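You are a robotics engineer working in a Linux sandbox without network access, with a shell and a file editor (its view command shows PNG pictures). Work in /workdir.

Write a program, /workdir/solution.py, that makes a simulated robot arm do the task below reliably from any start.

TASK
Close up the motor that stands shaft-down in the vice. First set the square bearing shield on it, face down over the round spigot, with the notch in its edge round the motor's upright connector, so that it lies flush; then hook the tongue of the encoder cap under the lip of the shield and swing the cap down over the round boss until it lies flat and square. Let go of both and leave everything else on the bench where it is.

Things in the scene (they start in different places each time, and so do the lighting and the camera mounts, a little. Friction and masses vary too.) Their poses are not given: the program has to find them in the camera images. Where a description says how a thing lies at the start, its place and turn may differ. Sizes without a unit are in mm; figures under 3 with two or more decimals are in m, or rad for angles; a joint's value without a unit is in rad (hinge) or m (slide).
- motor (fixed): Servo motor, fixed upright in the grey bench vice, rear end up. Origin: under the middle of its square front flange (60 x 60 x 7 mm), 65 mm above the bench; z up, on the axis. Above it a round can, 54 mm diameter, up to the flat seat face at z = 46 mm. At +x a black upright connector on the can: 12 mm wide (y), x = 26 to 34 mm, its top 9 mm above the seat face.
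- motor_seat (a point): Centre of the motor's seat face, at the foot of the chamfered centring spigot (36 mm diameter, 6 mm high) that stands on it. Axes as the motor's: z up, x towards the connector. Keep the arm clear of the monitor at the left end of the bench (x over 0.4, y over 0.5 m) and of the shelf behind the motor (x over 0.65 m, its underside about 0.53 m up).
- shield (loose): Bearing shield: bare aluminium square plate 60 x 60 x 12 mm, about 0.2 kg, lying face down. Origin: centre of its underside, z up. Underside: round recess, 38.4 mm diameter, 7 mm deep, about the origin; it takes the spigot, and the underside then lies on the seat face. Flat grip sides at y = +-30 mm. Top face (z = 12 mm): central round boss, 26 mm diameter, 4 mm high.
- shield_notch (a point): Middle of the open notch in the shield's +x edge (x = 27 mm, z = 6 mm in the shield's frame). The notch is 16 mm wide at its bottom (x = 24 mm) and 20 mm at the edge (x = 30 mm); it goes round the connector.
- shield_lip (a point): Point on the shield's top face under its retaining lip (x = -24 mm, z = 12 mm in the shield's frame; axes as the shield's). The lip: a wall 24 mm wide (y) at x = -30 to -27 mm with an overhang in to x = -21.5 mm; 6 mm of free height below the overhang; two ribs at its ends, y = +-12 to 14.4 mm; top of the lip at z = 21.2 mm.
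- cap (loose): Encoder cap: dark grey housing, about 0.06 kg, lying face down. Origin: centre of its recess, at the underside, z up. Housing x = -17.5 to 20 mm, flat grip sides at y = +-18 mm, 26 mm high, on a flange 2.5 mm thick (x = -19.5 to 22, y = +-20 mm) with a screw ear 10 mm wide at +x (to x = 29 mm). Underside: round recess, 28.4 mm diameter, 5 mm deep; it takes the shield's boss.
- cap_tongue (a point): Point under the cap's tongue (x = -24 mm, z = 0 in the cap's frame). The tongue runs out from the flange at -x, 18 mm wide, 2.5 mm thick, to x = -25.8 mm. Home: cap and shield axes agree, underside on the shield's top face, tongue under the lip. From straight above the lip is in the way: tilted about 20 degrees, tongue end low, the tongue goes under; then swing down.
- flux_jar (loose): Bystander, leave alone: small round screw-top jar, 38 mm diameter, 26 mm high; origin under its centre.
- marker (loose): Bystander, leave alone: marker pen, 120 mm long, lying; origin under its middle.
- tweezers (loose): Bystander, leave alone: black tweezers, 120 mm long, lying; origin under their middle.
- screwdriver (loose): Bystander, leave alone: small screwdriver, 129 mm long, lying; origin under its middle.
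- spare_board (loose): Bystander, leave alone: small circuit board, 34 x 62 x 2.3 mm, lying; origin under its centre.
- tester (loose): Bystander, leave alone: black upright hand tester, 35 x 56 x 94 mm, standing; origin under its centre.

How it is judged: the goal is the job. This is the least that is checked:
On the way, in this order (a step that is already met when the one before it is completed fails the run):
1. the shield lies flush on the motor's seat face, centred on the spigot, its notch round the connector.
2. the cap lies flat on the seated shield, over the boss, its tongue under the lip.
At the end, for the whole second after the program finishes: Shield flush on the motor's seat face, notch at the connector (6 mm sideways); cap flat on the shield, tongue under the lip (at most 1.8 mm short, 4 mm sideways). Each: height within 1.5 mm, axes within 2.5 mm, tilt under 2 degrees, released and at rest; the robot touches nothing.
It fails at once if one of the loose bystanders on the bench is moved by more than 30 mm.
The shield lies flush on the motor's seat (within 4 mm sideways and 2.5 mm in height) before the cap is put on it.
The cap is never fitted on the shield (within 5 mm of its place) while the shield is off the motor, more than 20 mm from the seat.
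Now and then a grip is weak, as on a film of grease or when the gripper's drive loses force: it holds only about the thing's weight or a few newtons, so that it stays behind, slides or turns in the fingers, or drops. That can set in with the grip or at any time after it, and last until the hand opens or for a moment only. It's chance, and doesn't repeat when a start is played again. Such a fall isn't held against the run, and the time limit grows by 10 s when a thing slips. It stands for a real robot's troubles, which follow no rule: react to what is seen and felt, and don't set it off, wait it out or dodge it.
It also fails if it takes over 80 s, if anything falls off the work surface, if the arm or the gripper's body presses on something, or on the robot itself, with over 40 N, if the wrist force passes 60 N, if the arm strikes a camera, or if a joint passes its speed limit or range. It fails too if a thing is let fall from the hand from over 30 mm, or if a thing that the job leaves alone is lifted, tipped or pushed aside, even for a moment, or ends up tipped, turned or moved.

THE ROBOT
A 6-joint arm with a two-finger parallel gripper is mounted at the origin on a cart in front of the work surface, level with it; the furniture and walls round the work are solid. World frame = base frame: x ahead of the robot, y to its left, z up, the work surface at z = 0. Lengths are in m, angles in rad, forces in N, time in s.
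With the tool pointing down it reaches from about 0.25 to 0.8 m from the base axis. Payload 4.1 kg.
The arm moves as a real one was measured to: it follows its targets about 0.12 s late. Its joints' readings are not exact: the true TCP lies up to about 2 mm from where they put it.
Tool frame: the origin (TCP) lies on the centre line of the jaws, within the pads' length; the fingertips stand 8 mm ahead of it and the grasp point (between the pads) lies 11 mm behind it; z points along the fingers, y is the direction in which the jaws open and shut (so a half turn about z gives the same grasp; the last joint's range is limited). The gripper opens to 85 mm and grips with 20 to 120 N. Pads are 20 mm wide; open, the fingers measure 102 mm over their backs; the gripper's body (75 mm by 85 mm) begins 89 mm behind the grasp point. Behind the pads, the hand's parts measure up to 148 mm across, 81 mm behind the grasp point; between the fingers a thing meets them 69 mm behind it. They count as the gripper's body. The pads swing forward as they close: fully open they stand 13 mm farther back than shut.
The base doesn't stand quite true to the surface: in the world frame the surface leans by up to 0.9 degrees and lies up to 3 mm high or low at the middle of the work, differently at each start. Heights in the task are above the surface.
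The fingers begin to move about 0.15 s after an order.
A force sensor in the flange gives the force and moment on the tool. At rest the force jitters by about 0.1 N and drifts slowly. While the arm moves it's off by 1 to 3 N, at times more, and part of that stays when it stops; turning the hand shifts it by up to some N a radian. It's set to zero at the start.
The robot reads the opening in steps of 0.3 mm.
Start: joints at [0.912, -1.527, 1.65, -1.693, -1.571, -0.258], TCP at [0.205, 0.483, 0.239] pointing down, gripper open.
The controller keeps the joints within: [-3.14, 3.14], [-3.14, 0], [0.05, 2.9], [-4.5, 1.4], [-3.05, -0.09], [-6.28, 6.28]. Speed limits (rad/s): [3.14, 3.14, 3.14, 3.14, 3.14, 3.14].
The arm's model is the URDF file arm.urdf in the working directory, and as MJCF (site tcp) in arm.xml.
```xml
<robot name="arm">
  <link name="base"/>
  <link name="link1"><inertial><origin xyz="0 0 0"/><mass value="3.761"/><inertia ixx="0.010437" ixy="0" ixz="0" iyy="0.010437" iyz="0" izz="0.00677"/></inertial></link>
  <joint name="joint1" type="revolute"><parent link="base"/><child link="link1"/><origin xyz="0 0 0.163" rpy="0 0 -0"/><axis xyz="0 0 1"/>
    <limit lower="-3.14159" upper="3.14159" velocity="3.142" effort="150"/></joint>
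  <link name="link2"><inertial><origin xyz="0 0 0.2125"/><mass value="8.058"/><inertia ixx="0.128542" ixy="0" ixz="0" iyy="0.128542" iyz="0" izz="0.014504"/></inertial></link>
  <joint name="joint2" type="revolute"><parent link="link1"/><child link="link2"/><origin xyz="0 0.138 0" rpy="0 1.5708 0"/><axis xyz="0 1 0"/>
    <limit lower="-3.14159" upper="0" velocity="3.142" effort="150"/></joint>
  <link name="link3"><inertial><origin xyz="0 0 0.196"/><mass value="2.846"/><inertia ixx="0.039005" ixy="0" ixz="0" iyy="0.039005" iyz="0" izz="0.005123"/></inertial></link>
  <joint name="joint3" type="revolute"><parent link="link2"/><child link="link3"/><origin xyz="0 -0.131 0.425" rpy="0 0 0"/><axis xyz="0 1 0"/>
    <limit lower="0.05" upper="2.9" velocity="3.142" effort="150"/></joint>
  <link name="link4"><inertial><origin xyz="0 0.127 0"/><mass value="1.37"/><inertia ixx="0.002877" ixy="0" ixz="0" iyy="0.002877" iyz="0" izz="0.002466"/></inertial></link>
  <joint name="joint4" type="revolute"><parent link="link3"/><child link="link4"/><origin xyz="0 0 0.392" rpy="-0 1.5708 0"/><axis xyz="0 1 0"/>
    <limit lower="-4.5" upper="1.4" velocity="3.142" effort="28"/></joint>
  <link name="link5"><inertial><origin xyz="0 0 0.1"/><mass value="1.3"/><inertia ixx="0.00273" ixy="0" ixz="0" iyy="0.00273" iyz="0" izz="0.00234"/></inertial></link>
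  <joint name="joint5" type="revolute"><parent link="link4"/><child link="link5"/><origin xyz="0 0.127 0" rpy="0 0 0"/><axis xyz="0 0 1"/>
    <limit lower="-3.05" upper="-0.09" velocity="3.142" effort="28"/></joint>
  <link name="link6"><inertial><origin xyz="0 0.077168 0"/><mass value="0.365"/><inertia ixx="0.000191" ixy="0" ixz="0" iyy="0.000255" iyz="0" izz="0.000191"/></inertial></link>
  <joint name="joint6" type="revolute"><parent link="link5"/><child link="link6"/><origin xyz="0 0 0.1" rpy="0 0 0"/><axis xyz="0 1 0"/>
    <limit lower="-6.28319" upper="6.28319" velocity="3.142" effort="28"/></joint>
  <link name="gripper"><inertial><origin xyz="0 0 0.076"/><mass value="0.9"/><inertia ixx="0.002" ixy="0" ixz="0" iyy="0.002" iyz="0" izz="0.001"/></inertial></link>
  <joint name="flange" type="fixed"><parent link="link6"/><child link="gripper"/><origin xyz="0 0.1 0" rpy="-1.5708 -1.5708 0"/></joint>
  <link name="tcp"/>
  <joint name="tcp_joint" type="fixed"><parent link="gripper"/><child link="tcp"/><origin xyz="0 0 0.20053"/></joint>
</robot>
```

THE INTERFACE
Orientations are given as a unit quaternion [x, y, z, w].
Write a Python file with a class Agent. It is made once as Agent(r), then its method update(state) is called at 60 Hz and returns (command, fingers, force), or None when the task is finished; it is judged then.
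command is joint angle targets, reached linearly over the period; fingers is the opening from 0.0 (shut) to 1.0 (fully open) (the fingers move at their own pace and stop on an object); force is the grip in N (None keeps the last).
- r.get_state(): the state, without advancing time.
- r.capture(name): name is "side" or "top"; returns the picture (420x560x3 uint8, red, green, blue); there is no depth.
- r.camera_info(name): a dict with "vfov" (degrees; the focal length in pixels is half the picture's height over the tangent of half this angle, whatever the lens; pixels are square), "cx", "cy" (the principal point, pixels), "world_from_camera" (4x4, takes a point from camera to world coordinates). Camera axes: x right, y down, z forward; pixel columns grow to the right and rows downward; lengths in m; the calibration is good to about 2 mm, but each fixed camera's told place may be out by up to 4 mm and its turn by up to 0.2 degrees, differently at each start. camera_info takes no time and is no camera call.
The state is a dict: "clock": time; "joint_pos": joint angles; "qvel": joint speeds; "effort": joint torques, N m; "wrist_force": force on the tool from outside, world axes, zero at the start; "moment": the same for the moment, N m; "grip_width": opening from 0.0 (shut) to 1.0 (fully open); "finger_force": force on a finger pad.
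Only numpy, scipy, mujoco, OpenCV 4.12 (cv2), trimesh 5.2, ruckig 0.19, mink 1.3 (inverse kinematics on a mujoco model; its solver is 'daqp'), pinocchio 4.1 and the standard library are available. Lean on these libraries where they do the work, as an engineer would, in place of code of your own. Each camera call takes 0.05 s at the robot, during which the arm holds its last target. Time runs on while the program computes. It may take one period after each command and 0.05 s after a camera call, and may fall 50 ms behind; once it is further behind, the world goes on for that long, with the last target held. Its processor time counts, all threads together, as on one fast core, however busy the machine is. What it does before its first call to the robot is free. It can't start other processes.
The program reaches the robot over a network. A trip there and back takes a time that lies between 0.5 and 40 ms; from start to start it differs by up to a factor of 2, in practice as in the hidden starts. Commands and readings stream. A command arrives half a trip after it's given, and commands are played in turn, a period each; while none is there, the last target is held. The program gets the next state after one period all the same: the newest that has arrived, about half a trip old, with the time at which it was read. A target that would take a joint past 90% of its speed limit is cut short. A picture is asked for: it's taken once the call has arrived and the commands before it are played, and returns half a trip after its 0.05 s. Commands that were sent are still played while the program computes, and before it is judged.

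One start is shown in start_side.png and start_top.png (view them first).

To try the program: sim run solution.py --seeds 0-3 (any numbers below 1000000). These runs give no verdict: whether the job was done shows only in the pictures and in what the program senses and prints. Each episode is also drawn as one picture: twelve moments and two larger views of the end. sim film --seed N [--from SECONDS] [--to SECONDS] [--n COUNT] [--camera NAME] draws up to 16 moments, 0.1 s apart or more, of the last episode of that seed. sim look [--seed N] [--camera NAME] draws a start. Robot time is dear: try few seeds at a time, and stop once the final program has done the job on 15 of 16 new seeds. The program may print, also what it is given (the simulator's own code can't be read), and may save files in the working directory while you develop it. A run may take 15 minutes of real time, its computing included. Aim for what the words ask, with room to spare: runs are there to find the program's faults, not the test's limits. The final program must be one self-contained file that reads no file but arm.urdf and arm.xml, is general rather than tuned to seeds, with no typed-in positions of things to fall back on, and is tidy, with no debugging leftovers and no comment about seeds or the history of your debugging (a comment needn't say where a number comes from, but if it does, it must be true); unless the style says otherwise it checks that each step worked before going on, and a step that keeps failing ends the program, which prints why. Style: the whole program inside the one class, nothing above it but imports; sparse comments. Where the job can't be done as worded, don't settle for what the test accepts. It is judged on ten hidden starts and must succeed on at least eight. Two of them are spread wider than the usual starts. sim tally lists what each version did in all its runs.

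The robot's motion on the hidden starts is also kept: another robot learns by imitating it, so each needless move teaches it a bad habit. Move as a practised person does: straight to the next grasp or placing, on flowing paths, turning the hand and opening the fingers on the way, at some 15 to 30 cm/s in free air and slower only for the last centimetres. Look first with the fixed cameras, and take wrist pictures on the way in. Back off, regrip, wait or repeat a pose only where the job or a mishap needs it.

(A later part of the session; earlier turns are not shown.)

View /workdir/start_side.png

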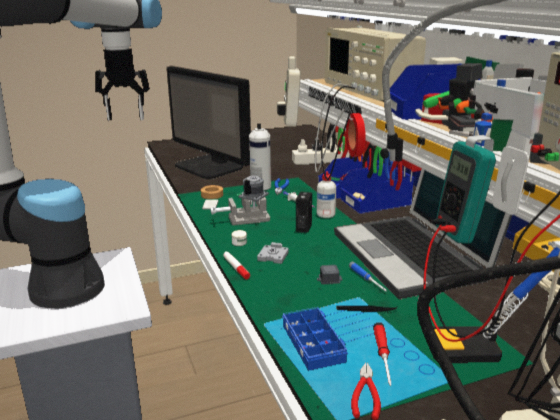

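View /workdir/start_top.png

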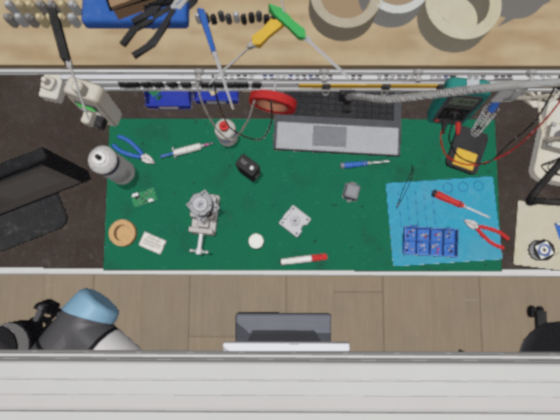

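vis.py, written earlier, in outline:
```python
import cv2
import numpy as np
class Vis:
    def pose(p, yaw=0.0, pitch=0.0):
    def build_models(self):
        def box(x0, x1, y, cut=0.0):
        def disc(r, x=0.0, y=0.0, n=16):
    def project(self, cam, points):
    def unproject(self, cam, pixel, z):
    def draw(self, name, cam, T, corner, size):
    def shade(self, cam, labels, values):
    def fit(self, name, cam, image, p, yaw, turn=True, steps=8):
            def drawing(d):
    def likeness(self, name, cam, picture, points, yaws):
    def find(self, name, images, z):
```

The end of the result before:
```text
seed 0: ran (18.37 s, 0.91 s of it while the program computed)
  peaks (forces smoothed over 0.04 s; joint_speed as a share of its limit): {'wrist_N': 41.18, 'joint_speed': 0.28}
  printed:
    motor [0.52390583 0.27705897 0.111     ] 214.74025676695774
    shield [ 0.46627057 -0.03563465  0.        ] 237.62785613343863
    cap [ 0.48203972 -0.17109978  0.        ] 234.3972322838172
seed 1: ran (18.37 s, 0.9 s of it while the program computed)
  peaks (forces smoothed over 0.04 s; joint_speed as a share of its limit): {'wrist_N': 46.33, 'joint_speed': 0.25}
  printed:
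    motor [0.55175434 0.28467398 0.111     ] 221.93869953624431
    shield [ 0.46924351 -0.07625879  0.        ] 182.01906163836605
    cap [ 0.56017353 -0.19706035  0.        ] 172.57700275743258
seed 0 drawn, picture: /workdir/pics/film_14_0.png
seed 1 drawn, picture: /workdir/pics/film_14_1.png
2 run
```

```bash
cd /workdir; python -c "import matplotlib; print(matplotlib.__version__)"; cat > l1.py <<'E'
import pickle,glob,numpy as np,sys
np.set_printoptions(precision=2,suppress=True,linewidth=200)
for f in sorted(glob.glob('data/e_*.pkl'))[-2:]:
  L=pickle.load(open(f,'rb'))['log'];print(f)
  for tag,st,last in(('go',15,999),('touch',4,64),('close',2,999),('carry',15,999),('seat',4,64),('press',8,999)):
    for l in [l for l in L if l['tag']==tag][-last::st]:
        print(tag,'%.2f'%l['clock'],'z%.2f'%(l['goal'][2,3]*1e3),(l['tcp']-l['goal'])[:3,3]*1e3,'F',l['wrist_force']@l['goal'][:3,:3] if tag=='close' else l['wrist_force'],l['moment'],'w %.1f %.1f ff %.2f'%(l['opening']*1e3,l['grip_width']*85,l['finger_force']))
E
python l1.py
```

View /workdir/pics/film_14_0.png

```text
data/e_1799217393343876340.pkl
go 0.00 z239.15 [-0.  0. -0.] F [0. 0. 0.] [0.01 0.01 0.  ] w 85.0 84.9 ff 0.00
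go 1.31 z239.35 [-4.33  9.14 -0.2 ] F [-0.36  1.01  0.93] [0.07 0.03 0.01] w 85.0 84.9 ff 0.00
go 1.56 z240.02 [-14.18  30.12  -0.5 ] F [-1.09  1.07  0.17] [ 0.09  0.04 -0.  ] w 85.0 84.9 ff 0.00
go 1.81 z240.53 [-18.56  40.03  -0.18] F [-1.35  1.4   1.18] [0.02 0.01 0.01] w 85.0 84.9 ff 0.00
go 2.06 z240.28 [-18.63  40.34   0.37] F [-2.57 -0.05  0.09] [0.   0.02 0.01] w 85.0 84.9 ff 0.00
go 2.31 z238.94 [-18.63  40.39   1.06] F [-0.63 -0.39  1.1 ] [-0.01  0.03  0.01] w 85.0 84.9 ff 0.00
go 2.56 z235.94 [-18.61  40.42   2.16] F [-2.69  0.62 -1.32] [-0.01  0.02  0.01] w 85.0 84.9 ff 0.00
go 2.81 z230.27 [-18.59  40.37   3.95] F [-3.96 -1.05  1.54] [-0.01  0.02  0.  ] w 85.0 84.9 ff 0.00
go 3.06 z219.80 [-18.41  40.03   7.32] F [-4.88 -1.64 -0.79] [-0.    0.01 -0.  ] w 85.0 84.9 ff 0.00
go 3.31 z199.17 [-17.6   38.31  14.55] F [-5.35  0.72 -0.24] [-0.01  0.02 -0.01] w 85.0 84.9 ff 0.00
go 3.56 z155.35 [-13.11  28.76  30.73] F [-6.18 -1.02 -0.24] [-0.07  0.01 -0.04] w 85.0 84.9 ff 0.00
go 3.81 z88.91 [-3.79  8.84 43.11] F [-5.05 -1.29  0.38] [-0.1  -0.01 -0.01] w 85.0 84.9 ff 0.00
go 4.06 z32.57 [-0.17  0.72 32.83] F [-4.57  0.29 -0.25] [-0.03  0.02 -0.03] w 85.0 84.9 ff 0.00
go 4.31 z12.39 [-0.16  0.06  9.6 ] F [-4.49 -0.59 -0.93] [ 0.01  0.01 -0.03] w 85.0 84.9 ff 0.00
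go 4.56 z12.00 [-0.09  0.03  0.18] F [-5.39 -0.26  0.03] [-0.01  0.03 -0.03] w 78.0 84.9 ff 0.00
go 4.81 z12.00 [-0. -0. -0.] F [-5.56 -0.37  0.11] [ 0.01  0.01 -0.04] w 78.0 77.9 ff 0.00
touch 5.99 z1.00 [ 0.01 -0.    1.6 ] F [-6.45 -0.43  0.26] [-0.01  0.02 -0.03] w 78.0 77.9 ff 0.00
touch 6.06 z0.33 [0.01 0.   1.59] F [-5.44 -0.56  0.32] [-0.01  0.02 -0.02] w 78.0 77.9 ff 0.00
touch 6.12 z-0.33 [ 0.   -0.    1.59] F [-5.38 -0.09  0.07] [-0.    0.02 -0.03] w 78.0 77.9 ff 0.00
touch 6.19 z-1.00 [-0.    0.01  1.6 ] F [-5.6  -0.03  0.02] [ 0.    0.04 -0.03] w 78.0 77.9 ff 0.00
touch 6.26 z-1.67 [ 0.  -0.   1.6] F [-5.81  0.13  0.24] [-0.    0.03 -0.02] w 78.0 77.9 ff 0.00
touch 6.33 z-2.33 [-0.    0.01  1.59] F [-5.77 -0.13 -0.05] [-0.02  0.02 -0.03] w 78.0 77.9 ff 0.00
touch 6.39 z-3.00 [ 0.   -0.01  1.6 ] F [-5.94 -0.08  0.34] [ 0.01  0.04 -0.02] w 78.0 77.9 ff 0.00
touch 6.46 z-3.50 [ 0.04 -0.03  1.47] F [-9.81  1.03 11.53] [ 0.42  1.26 -0.02] w 78.0 77.9 ff 5.65
touch 6.53 z-3.50 [ 0.11 -0.08  1.28] F [-19.32   3.84  32.66] [ 1.65  4.38 -0.02] w 78.0 78.2 ff 16.19
touch 6.59 z-3.50 [ 0.14 -0.11  1.2 ] F [-23.64   5.33  40.56] [ 2.17  5.64 -0.02] w 78.0 78.2 ff 20.13
touch 6.66 z-3.50 [ 0.16 -0.11  1.2 ] F [-24.73   5.45  41.69] [ 2.28  5.87 -0.03] w 78.0 78.2 ff 20.68
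touch 6.72 z-3.50 [ 0.16 -0.11  1.21] F [-24.62   5.29  42.22] [ 2.29  5.93 -0.03] w 78.0 78.2 ff 20.74
touch 6.79 z-3.50 [ 0.16 -0.11  1.21] F [-24.41   5.48  41.91] [ 2.31  5.95 -0.03] w 78.0 78.2 ff 20.73
touch 6.86 z-3.50 [ 0.17 -0.12  1.21] F [-24.73   5.77  41.9 ] [ 2.31  5.96 -0.04] w 78.0 78.2 ff 20.72
touch 6.92 z-3.50 [ 0.18 -0.12  1.21] F [-24.69   5.59  41.91] [ 2.3   5.95 -0.02] w 78.0 78.2 ff 20.72
touch 6.99 z-3.50 [ 0.16 -0.11  1.2 ] F [-24.8    5.61  41.7 ] [ 2.3   5.97 -0.03] w 78.0 78.2 ff 20.72
close 7.88 z5.50 [-0.01  0.01 -0.01] F [-5.15  0.12  0.16] [ 0.    0.03 -0.04] w 77.6 77.9 ff 0.00
close 7.99 z5.50 [0.01 0.01 0.01] F [-5.07  0.   -0.14] [-0.01  0.03 -0.03] w 76.8 77.9 ff 0.00
close 8.03 z5.50 [ 0.01 -0.01  0.  ] F [-5.53 -0.07  0.18] [-0.02  0.03 -0.02] w 75.9 77.9 ff 0.00
close 8.06 z5.50 [0.01 0.   0.  ] F [-5.54 -0.05 -0.23] [-0.01  0.04 -0.02] w 75.1 77.9 ff 0.00
close 8.09 z5.50 [-0.  0.  0.] F [-5.33  0.22 -0.19] [ 0.    0.02 -0.03] w 74.3 77.9 ff 0.00
close 8.12 z5.50 [ 0.   -0.01 -0.  ] F [-4.99  0.15  0.04] [ 0.    0.03 -0.03] w 73.4 77.9 ff 0.00
close 8.16 z5.50 [ 0.01 -0.    0.  ] F [-5.12 -0.16  0.21] [-0.    0.04 -0.02] w 72.6 77.9 ff 0.00
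close 8.19 z5.50 [ 0.  0. -0.] F [-5.43 -0.15  0.15] [-0.01  0.05 -0.02] w 71.8 76.9 ff 0.00
close 8.22 z5.50 [-0.   -0.01  0.01] F [-5.57  0.34 -0.19] [-0.01  0.03 -0.02] w 70.9 76.0 ff 0.00
close 8.26 z5.50 [-0.02  0.   -0.01] F [-5.32  0.28  0.12] [-0.01  0.03 -0.03] w 70.1 75.4 ff 0.00
close 8.29 z5.50 [ 0.01 -0.    0.01] F [-5.36 -0.04 -0.02] [-0.02  0.02 -0.03] w 69.3 74.5 ff 0.00
close 8.32 z5.50 [-0. -0.  0.] F [-5.22 -0.03 -0.03] [-0.01  0.01 -0.01] w 68.4 73.6 ff 0.00
close 8.36 z5.50 [ 0.   -0.01  0.  ] F [-5.08  0.33  0.15] [-0.01  0.02 -0.03] w 67.6 72.7 ff 0.00
close 8.39 z5.50 [-0.01 -0.01 -0.01] F [-5.48  1.49 -0.61] [-0.33  0.07 -0.02] w 66.8 72.0 ff 0.35
close 8.43 z5.50 [ 0.02 -0.05  0.02] F [-5.26  0.38 -0.11] [ 0.01 -0.01 -0.04] w 65.9 71.1 ff 0.01
close 8.46 z5.50 [ 0.05 -0.1   0.06] F [-5.35  0.21 -0.23] [-0.02  0.01 -0.04] w 65.1 70.2 ff 0.05
close 8.49 z5.50 [ 0.04 -0.08  0.05] F [-4.94  0.03 -0.04] [-0.01  0.   -0.05] w 64.3 69.6 ff 0.04
close 8.53 z5.50 [ 0.04 -0.09  0.05] F [-5.31  0.06  0.01] [-0.02  0.02 -0.02] w 63.4 68.7 ff 0.04
close 8.56 z5.50 [ 0.06 -0.09  0.06] F [-5.37  0.38 -0.11] [-0.03 -0.02 -0.03] w 62.6 67.7 ff 0.04
close 8.59 z5.50 [ 0.04 -0.08  0.05] F [-5.2   0.09 -0.15] [-0.   -0.   -0.03] w 61.8 66.8 ff 0.04
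close 8.62 z5.50 [ 0.05 -0.09  0.06] F [-5.    0.33 -0.23] [-0.01  0.   -0.02] w 60.9 66.2 ff 0.04
close 8.66 z5.50 [ 0.04 -0.1   0.04] F [-5.52  0.18 -0.05] [-0.01  0.01 -0.03] w 60.1 65.3 ff 0.03
close 8.69 z5.50 [ 0.05 -0.1   0.05] F [-5.43  0.23 -0.13] [-0.02  0.   -0.03] w 59.3 64.4 ff 0.03
close 8.72 z5.50 [ 0.05 -0.09  0.06] F [-5.2   0.   -0.11] [-0.01  0.02 -0.05] w 58.4 63.5 ff 0.03
close 8.76 z5.50 [ 0.04 -0.09  0.05] F [-5.22  0.06 -0.35] [-0.01  0.   -0.02] w 57.6 62.8 ff 0.03
close 8.79 z5.50 [ 0.04 -0.09  0.05] F [-5.25 -0.2  -0.18] [-0.02  0.   -0.03] w 56.8 61.9 ff 0.03
close 8.82 z5.50 [ 0.03 -0.09  0.04] F [-5.44  0.22 -0.32] [-0.01 -0.01 -0.03] w 55.9 61.0 ff 0.03
close 8.86 z5.50 [ 0.05 -0.09  0.06] F [-5.55  0.24 -0.19] [-0.    0.01 -0.03] w 55.1 60.4 ff 0.03
close 8.89 z5.50 [ 0.06 -0.08  0.06] F [-7.39  0.6  -6.07] [ 0.02  0.59 -0.03] w 54.3 59.5 ff 3.73
close 8.93 z5.50 [ 0.17 -0.13  0.22] F [-7.79 -0.5  -8.24] [ 0.23  0.57 -0.02] w 53.4 58.9 ff 13.52
close 8.96 z5.50 [ 0.31 -0.17  0.39] F [ -7.97  -0.82 -10.84] [ 0.33  0.68 -0.02] w 0.0 58.2 ff 23.27
close 8.99 z5.50 [ 0.44 -0.22  0.55] F [ -8.16  -1.13 -13.82] [ 0.43  0.85 -0.03] w 0.0 57.6 ff 32.98
close 9.03 z5.50 [ 0.57 -0.26  0.71] F [ -8.48  -0.95 -16.69] [ 0.55  1.   -0.03] w 0.0 57.0 ff 42.62
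close 9.06 z5.50 [ 0.71 -0.31  0.87] F [ -8.85  -1.24 -19.55] [ 0.64  1.13 -0.02] w 0.0 56.1 ff 52.22
close 9.09 z5.50 [ 0.82 -0.35  1.01] F [ -9.07  -1.22 -19.93] [ 0.66  1.17 -0.03] w 0.0 55.8 ff 59.27
close 9.12 z5.50 [ 0.82 -0.35  1.02] F [ -9.22  -1.34 -19.45] [ 0.61  1.15 -0.03] w 0.0 55.8 ff 59.22
close 9.16 z5.50 [ 0.83 -0.33  1.02] F [ -8.87  -1.1  -19.58] [ 0.61  1.13 -0.02] w 0.0 55.8 ff 59.22
close 9.19 z5.50 [ 0.81 -0.35  1.02] F [ -8.93  -1.15 -19.53] [ 0.63  1.12 -0.02] w 0.0 55.8 ff 59.22
close 9.22 z5.50 [ 0.83 -0.36  1.02] F [ -8.75  -1.21 -19.46] [ 0.61  1.13 -0.02] w 0.0 55.8 ff 59.22
close 9.26 z5.50 [ 0.82 -0.33  1.02] F [ -8.97  -1.21 -19.7 ] [ 0.62  1.13 -0.02] w 0.0 55.8 ff 59.22
close 9.29 z5.50 [ 0.82 -0.34  1.03] F [ -9.18  -1.54 -19.54] [ 0.61  1.14 -0.03] w 0.0 55.8 ff 59.23
close 9.32 z5.50 [ 0.81 -0.32  1.01] F [ -9.05  -1.14 -19.56] [ 0.64  1.14 -0.02] w 0.0 55.8 ff 59.23
close 9.36 z5.50 [ 0.83 -0.34  1.03] F [ -8.95  -1.04 -19.37] [ 0.64  1.13 -0.02] w 0.0 55.8 ff 59.23
close 9.39 z5.50 [ 0.83 -0.33  1.02] F [ -8.95  -1.24 -19.49] [ 0.61  1.15 -0.03] w 0.0 55.8 ff 59.23
close 9.43 z5.50 [ 0.82 -0.35  1.02] F [ -9.08  -1.29 -19.4 ] [ 0.62  1.13 -0.05] w 0.0 55.8 ff 59.23
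close 9.46 z5.50 [ 0.81 -0.34  1.01] F [ -8.78  -1.01 -19.13] [ 0.61  1.14 -0.03] w 0.0 55.8 ff 59.23
close 9.49 z5.50 [ 0.81 -0.33  1.01] F [ -8.97  -1.35 -19.47] [ 0.63  1.11 -0.01] w 0.0 55.8 ff 59.23
close 9.53 z5.50 [ 0.82 -0.35  1.01] F [ -9.04  -0.93 -19.46] [ 0.61  1.13 -0.03] w 0.0 55.8 ff 59.23
carry 9.56 z5.50 [ 0.82 -0.35  1.02] F [-8.7   0.75 19.69] [ 0.6   1.12 -0.03] w 0.0 55.8 ff 59.23
carry 9.89 z16.92 [ 0.1  -0.06 -9.75] F [-5.53 -0.51 -3.15] [ 0.02  0.09 -0.03] w 0.0 55.2 ff 63.84
carry 10.14 z63.74 [ -0.63  -1.44 -33.28] F [-4.16 -1.47 -2.29] [-0.01  0.04 -0.04] w 0.0 55.2 ff 63.85
carry 10.39 z127.61 [ -3.83 -17.73 -39.9 ] F [-4.47 -1.79 -2.19] [-0.12  0.09 -0.01] w 0.0 55.2 ff 63.85
carry 10.64 z165.43 [ -8.08 -37.53 -21.57] F [-4.01 -2.59 -2.25] [-0.11  0.06 -0.01] w 0.0 55.2 ff 63.86
carry 10.89 z181.31 [ -9.34 -42.47  -9.02] F [-3.92 -0.71 -2.11] [-0.03  0.04  0.  ] w 0.0 55.2 ff 63.86
carry 11.14 z185.85 [ -9.61 -43.4   -2.18] F [-2.66 -0.79 -2.42] [-0.01  0.03  0.  ] w 0.0 55.2 ff 63.86
carry 11.39 z181.10 [ -9.61 -43.3    3.86] F [-1.73 -1.81 -3.18] [0.   0.03 0.  ] w 0.0 55.2 ff 63.86
carry 11.64 z163.20 [ -7.99 -36.2   12.76] F [-2.25 -1.73 -1.4 ] [ 0.04 -0.    0.  ] w 0.0 55.2 ff 63.86
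carry 11.89 z139.53 [-2.02 -8.61 13.87] F [-1.99  1.13 -0.86] [ 0.17 -0.03 -0.01] w 0.0 55.2 ff 63.86
carry 12.14 z136.50 [-0.32 -0.22  0.58] F [-2.   -0.47 -2.48] [-0.01  0.02  0.02] w 0.0 55.2 ff 63.85
carry 12.39 z136.50 [-0.12 -0.04 -0.2 ] F [-1.73 -0.92 -1.88] [-0.01  0.02  0.01] w 0.0 55.2 ff 63.85
seat 13.58 z128.00 [-0.13 -0.04  1.37] F [-2.41 -0.94 -1.75] [-0.01  0.02 -0.01] w 0.0 55.2 ff 63.85
seat 13.65 z127.33 [-0.13 -0.03  1.38] F [-1.54 -0.7  -1.94] [-0.02  0.    0.  ] w 0.0 55.2 ff 63.85
seat 13.72 z126.67 [-0.13 -0.03  1.37] F [-2.43 -0.89 -2.11] [-0.01  0.03  0.  ] w 0.0 55.2 ff 63.85
seat 13.78 z126.00 [-0.14 -0.03  1.37] F [-1.96 -0.73 -2.01] [-0.01  0.02  0.01] w 0.0 55.2 ff 63.85
seat 13.85 z125.33 [-0.12 -0.03  1.39] F [-1.79 -0.43 -2.41] [-0.01  0.04  0.01] w 0.0 55.2 ff 63.85
seat 13.92 z124.67 [-0.13 -0.04  1.37] F [-2.13 -0.43 -1.89] [-0.02  0.03 -0.  ] w 0.0 55.2 ff 63.85
seat 13.98 z124.00 [-0.11 -0.04  1.39] F [-2.05 -0.42 -0.44] [-0.02  0.06 -0.02] w 0.0 55.2 ff 63.94
seat 14.05 z123.50 [-0.03 -0.    1.38] F [-2.22 -0.73  1.74] [-0.12  0.19 -0.02] w 0.0 55.2 ff 64.12
seat 14.12 z123.50 [0.07 0.11 0.74] F [ 0.34  0.91 -1.4 ] [ 0.5  -0.6   0.06] w 0.0 55.2 ff 63.88
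seat 14.18 z123.50 [0.1  0.16 0.26] F [ 0.82  0.96 -0.75] [ 0.56 -0.61  0.02] w 0.0 55.2 ff 63.88
seat 14.25 z123.50 [0.11 0.16 0.06] F [ 0.24  1.29 -0.89] [ 0.56 -0.62  0.02] w 0.0 55.2 ff 63.89
seat 14.32 z123.50 [0.11 0.18 0.02] F [-0.06  1.07 -1.19] [ 0.54 -0.62  0.04] w 0.0 55.2 ff 63.89
seat 14.38 z123.50 [ 0.1   0.18 -0.  ] F [-0.02  1.06 -1.14] [ 0.55 -0.6   0.03] w 0.0 55.2 ff 63.89
seat 14.45 z123.50 [ 0.11  0.18 -0.01] F [-0.28  1.1  -0.96] [ 0.54 -0.59  0.04] w 0.0 55.2 ff 63.89
seat 14.52 z123.50 [0.11 0.18 0.  ] F [ 0.01  1.25 -1.08] [ 0.53 -0.58  0.03] w 0.0 55.2 ff 63.89
seat 14.58 z123.50 [0.13 0.17 0.01] F [-0.22  1.21 -1.23] [ 0.55 -0.6   0.02] w 0.0 55.2 ff 63.89
press 14.65 z123.37 [0.13 0.17 0.13] F [ 0.1   0.86 -1.02] [ 0.53 -0.6   0.03] w 0.0 55.2 ff 63.89
press 14.87 z122.29 [0.14 0.18 1.09] F [-0.21  1.16 -1.2 ] [ 0.54 -0.57  0.05] w 0.0 55.2 ff 63.89
press 15.00 z121.27 [0.18 0.18 1.27] F [-1.15  0.53  3.75] [ 0.4  -0.2   0.01] w 0.0 55.2 ff 64.31
press 15.13 z120.88 [0.37 0.2  1.44] F [-4.71 -0.8  12.59] [-0.15  0.71 -0.04] w 0.0 55.2 ff 64.97
press 15.27 z120.83 [0.54 0.21 1.43] F [-5.5  -0.83 15.2 ] [-0.3   0.89 -0.05] w 0.0 55.2 ff 65.19
press 15.40 z120.85 [0.56 0.2  1.37] F [-5.18 -0.99 15.42] [-0.33  0.91 -0.05] w 0.0 55.2 ff 65.22
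press 15.53 z120.87 [0.56 0.23 1.37] F [-5.3  -1.05 15.01] [-0.31  0.89 -0.04] w 0.0 55.2 ff 65.22
press 15.67 z120.87 [0.56 0.21 1.38] F [-5.3  -1.15 14.91] [-0.29  0.87 -0.05] w 0.0 55.2 ff 65.22
press 15.80 z120.86 [0.56 0.21 1.39] F [-5.06 -1.05 14.88] [-0.31  0.86 -0.05] w 0.0 55.2 ff 65.22
press 15.93 z120.87 [0.57 0.21 1.38] F [-5.39 -1.04 15.09] [-0.29  0.87 -0.04] w 0.0 55.2 ff 65.22
press 16.07 z120.87 [0.58 0.21 1.38] F [-5.35 -0.96 14.96] [-0.28  0.86 -0.04] w 0.0 55.2 ff 65.22
press 16.20 z120.87 [0.56 0.22 1.39] F [-5.49 -1.06 14.88] [-0.3   0.86 -0.05] w 0.0 55.2 ff 65.22
press 16.33 z120.87 [0.56 0.22 1.38] F [-5.16 -0.99 15.06] [-0.29  0.85 -0.05] w 0.0 55.2 ff 65.22
press 16.47 z120.87 [0.57 0.22 1.39] F [-5.19 -1.01 15.12] [-0.3   0.87 -0.04] w 0.0 55.2 ff 65.22
press 16.60 z120.87 [0.57 0.21 1.38] F [-5.25 -1.04 14.87] [-0.31  0.86 -0.06] w 0.0 55.2 ff 65.22
press 16.73 z120.86 [0.57 0.2  1.38] F [-5.16 -1.21 15.17] [-0.3   0.85 -0.05] w 0.0 55.2 ff 65.22
press 16.87 z120.86 [0.58 0.22 1.4 ] F [-5.09 -1.23 15.08] [-0.29  0.88 -0.05] w 0.0 55.2 ff 65.22
press 17.00 z120.86 [0.56 0.22 1.39] F [-5.25 -0.93 15.26] [-0.3   0.87 -0.05] w 0.0 55.2 ff 65.22
data/e_1799217401467478500.pkl
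go 0.00 z239.14 [-0.  0. -0.] F [0. 0. 0.] [-0. -0.  0.] w 85.0 84.9 ff 0.00
go 1.30 z239.35 [-4.4   8.73 -0.2 ] F [-0.82  0.39  0.07] [0.09 0.03 0.01] w 85.0 84.9 ff 0.00
go 1.55 z240.05 [-14.17  28.26  -0.48] F [-0.58  1.55  0.04] [0.11 0.04 0.  ] w 85.0 84.9 ff 0.00
go 1.80 z240.54 [-18.48  37.37  -0.13] F [-0.82  0.87 -0.42] [ 0.   -0.02 -0.01] w 85.0 84.9 ff 0.00
go 2.05 z240.14 [-18.54  37.66   0.45] F [1.67 0.31 0.16] [-0.    0.   -0.02] w 85.0 84.9 ff 0.00
go 2.30 z238.42 [-18.53  37.69   1.27] F [0.16 1.44 0.82] [ 0.02 -0.    0.01] w 85.0 84.9 ff 0.00
go 2.55 z234.63 [-18.5   37.7    2.59] F [ 0.34  0.06 -0.11] [ 0.   -0.03 -0.02] w 85.0 84.9 ff 0.00
go 2.80 z227.30 [-18.43  37.58   4.86] F [ 1.75 -0.02 -1.43] [-0.01 -0.03 -0.01] w 85.0 84.9 ff 0.00
go 3.05 z213.09 [-18.08  36.88   9.55] F [ 0.75 -1.25  1.22] [-0.01 -0.06 -0.01] w 85.0 84.9 ff 0.00
go 3.30 z182.89 [-16.05  32.89  20.53] F [ 1.23 -0.82 -0.03] [-0.02 -0.04 -0.01] w 85.0 84.9 ff 0.00
go 3.55 z124.96 [-7.86 16.6  37.26] F [ 1.98 -1.89 -0.48] [-0.09 -0.07 -0.01] w 85.0 84.9 ff 0.00
go 3.80 z58.16 [-1.05  2.8  39.53] F [ 1.89 -1.15  0.79] [-0.04 -0.06 -0.01] w 85.0 84.9 ff 0.00
go 4.05 z18.51 [-0.05  0.11 20.43] F [ 1.35 -0.39 -0.53] [-0.   -0.04 -0.  ] w 85.0 84.9 ff 0.00
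go 4.30 z12.00 [-0.13  0.03  1.98] F [ 1.38 -0.42 -0.3 ] [-0.01 -0.06 -0.01] w 78.0 84.9 ff 0.00
go 4.55 z12.00 [-0.02 -0.01  0.01] F [ 1.09 -0.13  0.09] [-0.01 -0.05  0.  ] w 78.0 78.2 ff 0.00
touch 5.67 z3.00 [-0.   -0.    1.51] F [ 1.33 -0.29  0.51] [-0.   -0.05 -0.01] w 78.0 77.9 ff 0.00
touch 5.73 z2.33 [-0.   -0.01  1.52] F [ 1.55 -0.59  0.78] [-0.04 -0.04 -0.01] w 78.0 77.9 ff 0.00
touch 5.80 z1.67 [ 0.01 -0.01  1.51] F [ 1.16 -0.16 -0.01] [-0.02 -0.03 -0.01] w 78.0 77.9 ff 0.00
touch 5.87 z1.00 [-0.01  0.    1.51] F [ 1.28 -0.29  0.29] [-0.01 -0.05 -0.02] w 78.0 77.9 ff 0.00
touch 5.93 z0.33 [-0.   -0.01  1.51] F [1.52 0.04 0.11] [-0.01 -0.03 -0.  ] w 78.0 77.9 ff 0.00
touch 6.00 z-0.33 [-0.01 -0.02  1.5 ] F [ 1.71 -0.01  0.43] [ 0.   -0.05 -0.01] w 78.0 77.9 ff 0.00
touch 6.07 z-1.00 [-0.01  0.    1.5 ] F [1.19 0.1  0.38] [-0.   -0.05 -0.02] w 78.0 77.9 ff 0.00
touch 6.13 z-1.50 [0.01 0.   1.36] F [-1.76  0.22 11.5 ] [0.43 1.15 0.03] w 78.0 77.9 ff 5.93
touch 6.20 z-1.50 [ 0.22 -0.11  1.21] F [-8.56  1.93 30.83] [1.32 3.96 0.14] w 78.0 78.2 ff 15.37
touch 6.27 z-1.50 [ 0.31 -0.13  1.15] F [-11.55   2.07  37.38] [1.64 5.07 0.19] w 78.0 78.2 ff 18.75
touch 6.33 z-1.50 [ 0.33 -0.14  1.16] F [-12.06   2.43  38.41] [1.7  5.31 0.2 ] w 78.0 78.2 ff 19.30
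touch 6.40 z-1.50 [ 0.35 -0.14  1.17] F [-12.4    2.4   38.56] [1.71 5.35 0.19] w 78.0 78.2 ff 19.36
touch 6.47 z-1.50 [ 0.36 -0.15  1.18] F [-12.5    2.6   38.86] [1.72 5.37 0.19] w 78.0 78.2 ff 19.36
touch 6.53 z-1.50 [ 0.34 -0.13  1.16] F [-12.33   2.47  38.86] [1.72 5.38 0.2 ] w 78.0 78.2 ff 19.36
touch 6.60 z-1.50 [ 0.35 -0.14  1.17] F [-12.31   2.47  38.76] [1.72 5.37 0.21] w 78.0 78.2 ff 19.36
touch 6.67 z-1.50 [ 0.35 -0.15  1.18] F [-12.43   2.37  38.54] [1.7  5.37 0.21] w 78.0 78.2 ff 19.36
close 7.55 z7.50 [-0.    0.01 -0.01] F [0.45 1.21 0.25] [-0.01 -0.06  0.01] w 77.6 77.9 ff 0.00
close 7.66 z7.50 [ 0.01 -0.01  0.01] F [0.72 1.21 0.52] [-0.   -0.06 -0.01] w 76.8 77.9 ff 0.00
close 7.69 z7.50 [-0.    0.03 -0.  ] F [0.91 1.51 0.5 ] [-0.02 -0.04 -0.  ] w 75.9 77.9 ff 0.00
close 7.72 z7.50 [-0.   -0.01 -0.  ] F [0.25 1.22 0.39] [-0.01 -0.05 -0.01] w 75.1 77.9 ff 0.00
close 7.76 z7.50 [ 0.02 -0.01  0.02] F [0.67 1.28 0.65] [-0.   -0.05 -0.01] w 74.3 77.9 ff 0.00
close 7.79 z7.50 [-0.01 -0.01  0.  ] F [0.59 1.35 0.71] [ 0.   -0.05 -0.01] w 73.4 77.9 ff 0.00
close 7.83 z7.50 [ 0.  0. -0.] F [0.5  1.3  0.61] [-0.02 -0.06 -0.  ] w 72.6 77.6 ff 0.00
close 7.86 z7.50 [ 0.   -0.02  0.01] F [0.38 1.31 0.57] [-0.01 -0.06  0.  ] w 71.8 76.6 ff 0.00
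close 7.89 z7.50 [ 0.01 -0.01  0.  ] F [0.53 1.48 0.51] [-0.01 -0.05 -0.02] w 70.9 75.7 ff 0.00
close 7.92 z7.50 [0.   0.01 0.  ] F [0.55 1.29 0.39] [-0.02 -0.06  0.  ] w 70.1 75.1 ff 0.00
close 7.96 z7.50 [ 0.01  0.   -0.  ] F [0.44 1.3  0.48] [-0.   -0.06 -0.01] w 69.3 74.2 ff 0.00
close 7.99 z7.50 [ 0. -0.  0.] F [0.39 1.4  0.59] [ 0.02 -0.06 -0.02] w 68.4 73.3 ff 0.00
close 8.03 z7.50 [-0.01  0.   -0.01] F [0.37 1.5  0.46] [-0.02 -0.04 -0.01] w 67.6 72.7 ff 0.00
close 8.06 z7.50 [ 0. -0.  0.] F [0.59 1.44 0.69] [-0.01 -0.05  0.  ] w 66.8 71.7 ff 0.00
close 8.09 z7.50 [-0.  0. -0.] F [0.69 1.21 0.41] [-0.01 -0.05 -0.02] w 65.9 70.8 ff 0.00
close 8.12 z7.50 [-0.   -0.01  0.  ] F [0.54 1.26 0.56] [-0.01 -0.04  0.  ] w 65.1 69.9 ff 0.00
close 8.16 z7.50 [-0.01 -0.   -0.01] F [0.52 1.38 0.47] [-0.   -0.05 -0.01] w 64.3 69.3 ff 0.00
close 8.19 z7.50 [-0.   -0.01 -0.  ] F [0.68 1.37 0.21] [-0.02 -0.07 -0.02] w 63.4 68.4 ff 0.00
close 8.22 z7.50 [-0. -0.  0.] F [0.43 1.51 0.34] [-0.01 -0.04 -0.01] w 62.6 67.4 ff 0.00
close 8.26 z7.50 [ 0.01 -0.    0.01] F [0.78 1.62 0.35] [-0.01 -0.04 -0.  ] w 61.8 66.5 ff 0.00
close 8.29 z7.50 [-0.    0.01  0.  ] F [0.65 1.26 0.62] [-0.01 -0.06 -0.02] w 60.9 65.9 ff 0.00
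close 8.32 z7.50 [ 0.   -0.01 -0.  ] F [0.23 1.53 0.52] [-0.02 -0.05 -0.  ] w 60.1 65.0 ff 0.00
close 8.36 z7.50 [0.02 0.   0.  ] F [0.38 1.4  0.5 ] [-0.02 -0.06 -0.01] w 59.3 64.1 ff 0.00
close 8.39 z7.50 [-0.  0.  0.] F [0.29 1.32 0.42] [-0.   -0.06 -0.01] w 58.4 63.5 ff 0.00
close 8.43 z7.50 [0.01 0.   0.01] F [0.55 1.46 0.61] [-0.01 -0.05  0.  ] w 57.6 62.5 ff 0.00
close 8.46 z7.50 [-0.02  0.    0.  ] F [ 0.83  0.8  -0.05] [ 0.11  0.07 -0.01] w 56.8 61.6 ff 0.24
close 8.49 z7.50 [-0.02  0.02  0.  ] F [ 0.69  0.87 -0.22] [0.15 0.15 0.  ] w 55.9 60.7 ff 0.40
close 8.53 z7.50 [-0.02  0.03 -0.01] F [ 0.56  0.34 -0.37] [ 0.15  0.16 -0.  ] w 55.1 60.1 ff 0.40
close 8.56 z7.50 [ 0.03 -0.01  0.04] F [-0.09 -0.85 -9.23] [ 0.24  0.72 -0.01] w 54.3 59.2 ff 6.98
close 8.59 z7.50 [ 0.18 -0.07  0.22] F [ -0.33  -1.33 -11.27] [0.31 0.94 0.01] w 53.4 58.6 ff 16.80
close 8.62 z7.50 [ 0.31 -0.12  0.38] F [ -0.99  -1.82 -15.04] [ 0.41  1.25 -0.  ] w 0.0 57.9 ff 26.55
close 8.66 z7.50 [ 0.44 -0.15  0.54] F [ -1.24  -2.77 -18.38] [ 0.54  1.54 -0.01] w 0.0 57.3 ff 36.21
close 8.69 z7.50 [ 0.57 -0.19  0.7 ] F [ -1.14  -3.68 -22.14] [ 0.65  1.82 -0.01] w 0.0 56.7 ff 45.82
close 8.72 z7.50 [ 0.68 -0.23  0.86] F [ -0.99  -3.93 -25.49] [ 0.74  2.07 -0.  ] w 0.0 56.1 ff 55.36
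close 8.76 z7.50 [ 0.77 -0.26  0.97] F [ -0.35  -2.81 -20.78] [0.63 1.58 0.02] w 0.0 55.8 ff 59.02
close 8.79 z7.50 [ 0.78 -0.26  0.99] F [ -0.52  -2.46 -20.41] [0.59 1.5  0.01] w 0.0 55.8 ff 59.04
close 8.82 z7.50 [ 0.72 -0.24  0.84] F [ 0.75  2.41 -5.18] [-0.13 -0.42 -0.01] w 0.0 55.2 ff 66.17
close 8.86 z7.50 [ 0.65 -0.24  0.68] F [ 0.68  2.47 -5.44] [-0.16 -0.42 -0.01] w 0.0 55.2 ff 66.44
close 8.89 z7.50 [ 0.41 -0.16  0.45] F [0.19 0.47 1.56] [0.07 0.05 0.01] w 0.0 58.6 ff 19.86
close 8.93 z7.50 [ 0.11 -0.04  0.18] F [ 0.26  1.29 -0.84] [-0.05 -0.13 -0.01] w 0.0 58.9 ff 10.69
close 8.96 z7.50 [ 0.09 -0.04  0.13] F [ 0.42  1.62 -0.92] [-0.05 -0.11 -0.01] w 0.0 58.9 ff 10.71
close 8.99 z7.50 [ 0.1  -0.04  0.1 ] F [ 0.34  1.34 -1.05] [-0.04 -0.11 -0.  ] w 0.0 58.9 ff 10.71
close 9.03 z7.50 [ 0.1  -0.05  0.1 ] F [ 0.29  1.3  -1.34] [-0.02 -0.05 -0.01] w 0.0 58.6 ff 15.28
close 9.06 z7.50 [ 0.11 -0.06  0.11] F [ 0.32  0.98 -1.49] [-0.02 -0.01  0.  ] w 0.0 58.6 ff 17.50
close 9.09 z7.50 [ 0.12 -0.05  0.12] F [ 0.24  0.81 -1.71] [-0.02  0.   -0.  ] w 0.0 58.6 ff 18.20
close 9.12 z7.50 [ 0.11 -0.04  0.1 ] F [ 0.36  0.91 -1.9 ] [-0.02 -0.    0.01] w 0.0 58.6 ff 18.44
close 9.16 z7.50 [ 0.11 -0.05  0.11] F [ 0.34  1.09 -1.65] [-0.01  0.01 -0.02] w 0.0 58.6 ff 18.49
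close 9.19 z7.50 [ 0.11 -0.04  0.11] F [-0.03  0.99 -1.75] [ 0.    0.01 -0.02] w 0.0 58.6 ff 18.51
carry 9.22 z7.50 [ 0.11 -0.05  0.1 ] F [ 0.93 -0.62  1.54] [-0.01 -0.01 -0.01] w 0.0 58.6 ff 18.52
carry 9.55 z18.91 [-0.23  0.07 -9.87] F [ 1.24 -0.29 -2.57] [-0.01 -0.03  0.  ] w 0.0 58.6 ff 18.75
carry 9.80 z65.68 [ -0.47  -1.25 -31.79] F [ 1.46 -0.11 -2.38] [-0.01 -0.04 -0.02] w 0.0 58.6 ff 18.74
carry 10.05 z130.55 [ -2.57 -15.47 -38.55] F [ 1.58  0.19 -2.37] [-0.12 -0.04 -0.01] w 0.0 58.6 ff 18.75
carry 10.30 z170.32 [ -5.99 -35.4  -21.12] F [ 2.46 -2.42 -0.26] [-0.13 -0.07 -0.01] w 0.0 58.6 ff 18.76
carry 10.55 z185.54 [ -7.09 -40.69  -7.76] F [ 3.7  -1.77 -0.45] [-0.06 -0.09 -0.02] w 0.0 58.6 ff 18.75
carry 10.80 z186.97 [ -7.31 -41.5    0.2 ] F [ 1.9  -3.57 -1.02] [-0.05 -0.13 -0.01] w 0.0 58.6 ff 18.75
carry 11.05 z174.29 [ -6.9  -39.28   9.3 ] F [ 5.51 -1.43 -1.11] [-0.05 -0.13 -0.02] w 0.0 58.6 ff 18.75
carry 11.30 z147.87 [ -2.78 -15.77  16.22] F [ 3.22 -1.74 -0.69] [ 0.1  -0.16 -0.01] w 0.0 58.6 ff 18.75
carry 11.55 z138.50 [-0.35 -0.63  2.94] F [ 3.9  -1.39 -2.08] [-0.03 -0.14 -0.02] w 0.0 58.6 ff 18.75
carry 11.80 z138.50 [-0.11 -0.03 -0.13] F [ 4.07 -1.82 -1.24] [-0.06 -0.13 -0.04] w 0.0 58.6 ff 18.75
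carry 12.05 z138.50 [-0.09 -0.01 -0.14] F [ 3.65 -1.9  -1.47] [-0.06 -0.16 -0.04] w 0.0 58.6 ff 18.75
seat 13.60 z124.50 [-0.1  -0.01  1.36] F [ 3.3  -1.98 -1.23] [-0.1  -0.06 -0.02] w 0.0 58.6 ff 18.78
seat 13.67 z123.83 [-0.13 -0.05  1.34] F [ 3.4  -2.21 -1.47] [-0.17  0.03 -0.01] w 0.0 58.6 ff 18.75
seat 13.73 z123.17 [-0.14 -0.06  1.33] F [ 3.46 -2.07 -1.2 ] [-0.16  0.02 -0.03] w 0.0 58.6 ff 18.73
seat 13.80 z122.50 [-0.14 -0.06  1.34] F [ 3.1  -2.51 -1.12] [-0.15  0.   -0.04] w 0.0 58.6 ff 18.72
seat 13.87 z121.83 [-0.16 -0.04  1.31] F [ 2.92 -2.13 -0.98] [-0.14  0.02 -0.03] w 0.0 58.6 ff 18.72
seat 13.93 z121.17 [-0.15 -0.06  1.32] F [ 2.93 -1.97 -1.02] [-0.15  0.01 -0.02] w 0.0 58.6 ff 18.71
seat 14.00 z120.50 [-0.15 -0.05  1.33] F [ 2.82 -1.81  0.45] [-0.13  0.09 -0.04] w 0.0 58.6 ff 18.86
seat 14.07 z120.00 [-0.02 -0.03  1.34] F [ 3.24 -1.55  2.01] [-0.07 -0.01 -0.02] w 0.0 58.6 ff 18.22
seat 14.13 z120.00 [0.06 0.03 0.8 ] F [ 3.58 -1.58  1.78] [-0.01 -0.06 -0.02] w 0.0 58.6 ff 18.48
seat 14.20 z120.00 [0.08 0.03 0.4 ] F [ 3.73 -1.61  1.84] [-0.02 -0.1  -0.04] w 0.0 58.6 ff 18.69
seat 14.27 z120.00 [0.09 0.02 0.22] F [ 3.12 -2.02  2.07] [-0.03 -0.08 -0.02] w 0.0 58.6 ff 18.55
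seat 14.33 z120.00 [0.08 0.04 0.18] F [ 3.49 -1.73  1.96] [-0.03 -0.06 -0.02] w 0.0 58.6 ff 18.52
seat 14.40 z120.00 [0.07 0.04 0.14] F [ 3.59 -1.82  1.77] [-0.03 -0.04 -0.01] w 0.0 58.6 ff 18.52
seat 14.47 z120.00 [0.09 0.04 0.17] F [ 3.41 -1.91  2.07] [-0.03 -0.06 -0.03] w 0.0 58.6 ff 18.51
seat 14.53 z120.00 [0.08 0.04 0.17] F [ 3.71 -1.8   2.22] [-0.03 -0.04 -0.02] w 0.0 58.6 ff 18.51
seat 14.60 z120.00 [0.09 0.04 0.17] F [ 3.51 -1.49  2.18] [-0.03 -0.05 -0.03] w 0.0 58.6 ff 18.51
press 14.67 z119.89 [0.09 0.03 0.28] F [ 3.4  -1.99  2.21] [-0.02 -0.04 -0.03] w 0.0 58.6 ff 18.51
press 14.88 z119.02 [0.09 0.05 1.  ] F [ 3.5  -1.89  1.89] [-0.03 -0.08 -0.02] w 0.0 58.6 ff 18.54
press 15.01 z118.15 [0.09 0.05 1.14] F [ 3.25 -1.81  1.93] [-0.01 -0.09 -0.02] w 0.0 58.6 ff 18.51
press 15.14 z117.28 [0.08 0.05 1.13] F [ 3.11 -1.6   1.82] [-0.02 -0.09 -0.03] w 0.0 58.6 ff 18.52
press 15.28 z116.42 [0.11 0.04 1.16] F [ 3.76 -2.02  1.91] [-0.03 -0.09 -0.03] w 0.0 58.6 ff 18.52
press 15.41 z115.54 [0.08 0.04 1.14] F [ 3.68 -2.21  2.16] [-0.02 -0.1  -0.01] w 0.0 58.6 ff 18.53
press 15.54 z114.67 [0.09 0.04 1.15] F [ 3.47 -2.12  1.86] [-0.02 -0.1  -0.01] w 0.0 58.6 ff 18.53
press 15.68 z113.79 [0.11 0.02 1.16] F [ 4.37 -1.94  1.87] [-0.01 -0.11 -0.02] w 0.0 58.6 ff 18.53
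press 15.81 z112.91 [0.1  0.03 1.17] F [ 3.81 -2.02  1.8 ] [-0.02 -0.11 -0.03] w 0.0 58.6 ff 18.53
press 15.94 z112.02 [0.1  0.04 1.17] F [ 3.72 -1.27  1.69] [-0.01 -0.11 -0.04] w 0.0 58.6 ff 18.53
press 16.07 z111.14 [0.1  0.03 1.16] F [ 3.7  -1.67  2.08] [-0.01 -0.09 -0.02] w 0.0 58.6 ff 18.53
press 16.21 z111.56 [0.38 0.08 1.15] F [-3.24 -4.99 18.52] [-0.82  1.93 -0.02] w 0.0 56.1 ff 65.97
press 16.34 z111.67 [0.37 0.08 1.08] F [-1.38 -4.36 15.07] [-0.63  1.5  -0.03] w 0.0 56.1 ff 65.74
press 16.48 z111.64 [0.35 0.08 1.1 ] F [-1.11 -3.73 14.34] [-0.58  1.33 -0.03] w 0.0 56.1 ff 65.68
press 16.61 z111.61 [0.36 0.07 1.13] F [-1.08 -3.98 14.56] [-0.59  1.39 -0.02] w 0.0 56.1 ff 65.67
press 16.74 z111.61 [0.36 0.06 1.12] F [-1.33 -4.32 15.12] [-0.6   1.43 -0.03] w 0.0 56.1 ff 65.67
press 16.88 z111.61 [0.36 0.06 1.12] F [-1.34 -3.92 14.99] [-0.61  1.44 -0.03] w 0.0 56.1 ff 65.67
press 17.01 z111.61 [0.36 0.07 1.13] F [-1.27 -4.11 15.07] [-0.61  1.44 -0.03] w 0.0 56.1 ff 65.67
Traceback (most recent call last):
  File "<string>", line 1, in <module>
    import matplotlib; print(matplotlib.__version__)
    ^^^^^^^^^^^^^^^^^
ModuleNotFoundError: No module named 'matplotlib'
```

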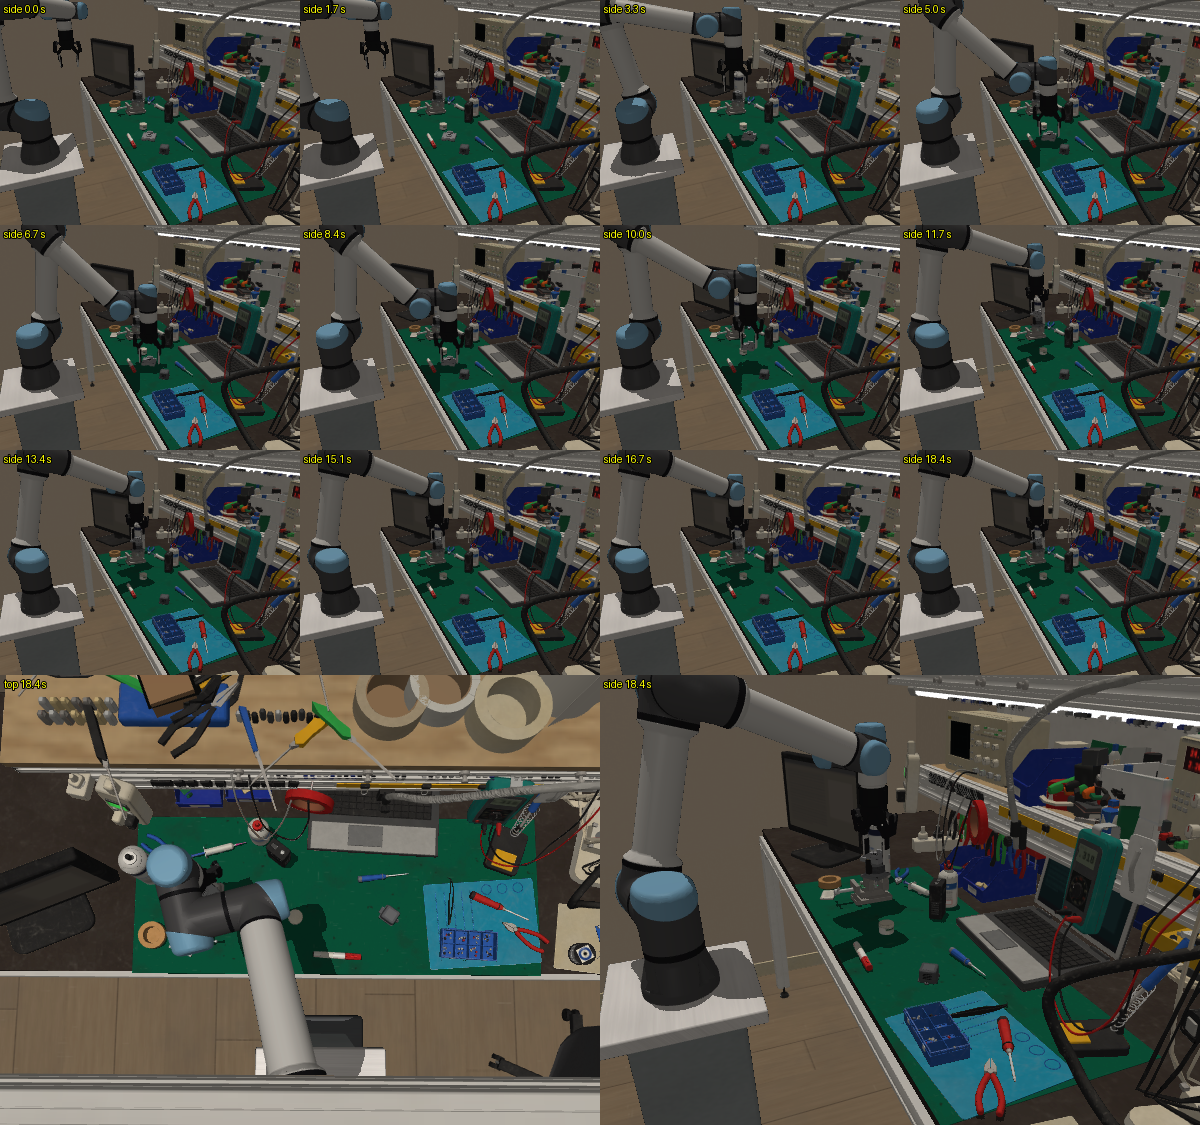

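```bash
cd /workdir; cat > v4.py <<'E'
import pickle,glob,numpy as np,cv2
from vis import Vis
V=Vis();rows=[]
for f in sorted(glob.glob('data/e_*.pkl'))[-2:]:
  d=pickle.load(open(f,'rb'));V.cameras=d['cams'];ims=[]
  for n,tag,im,T in d['pics'][2:]:
    if n=='side':
        c=V.project(n,T[:3,3]).astype(int);h=36
        ims.append(cv2.resize((255*(im[c[1]-h-10:c[1]+h-10,c[0]-h:c[0]+h]/255)**.7).astype('u1'),(470,470),interpolation=cv2.INTER_CUBIC))
  rows.append(np.hstack(ims))
cv2.imwrite('f.png',np.vstack(rows)[...,::-1])
E
python v4.py
```

View /workdir/f.png

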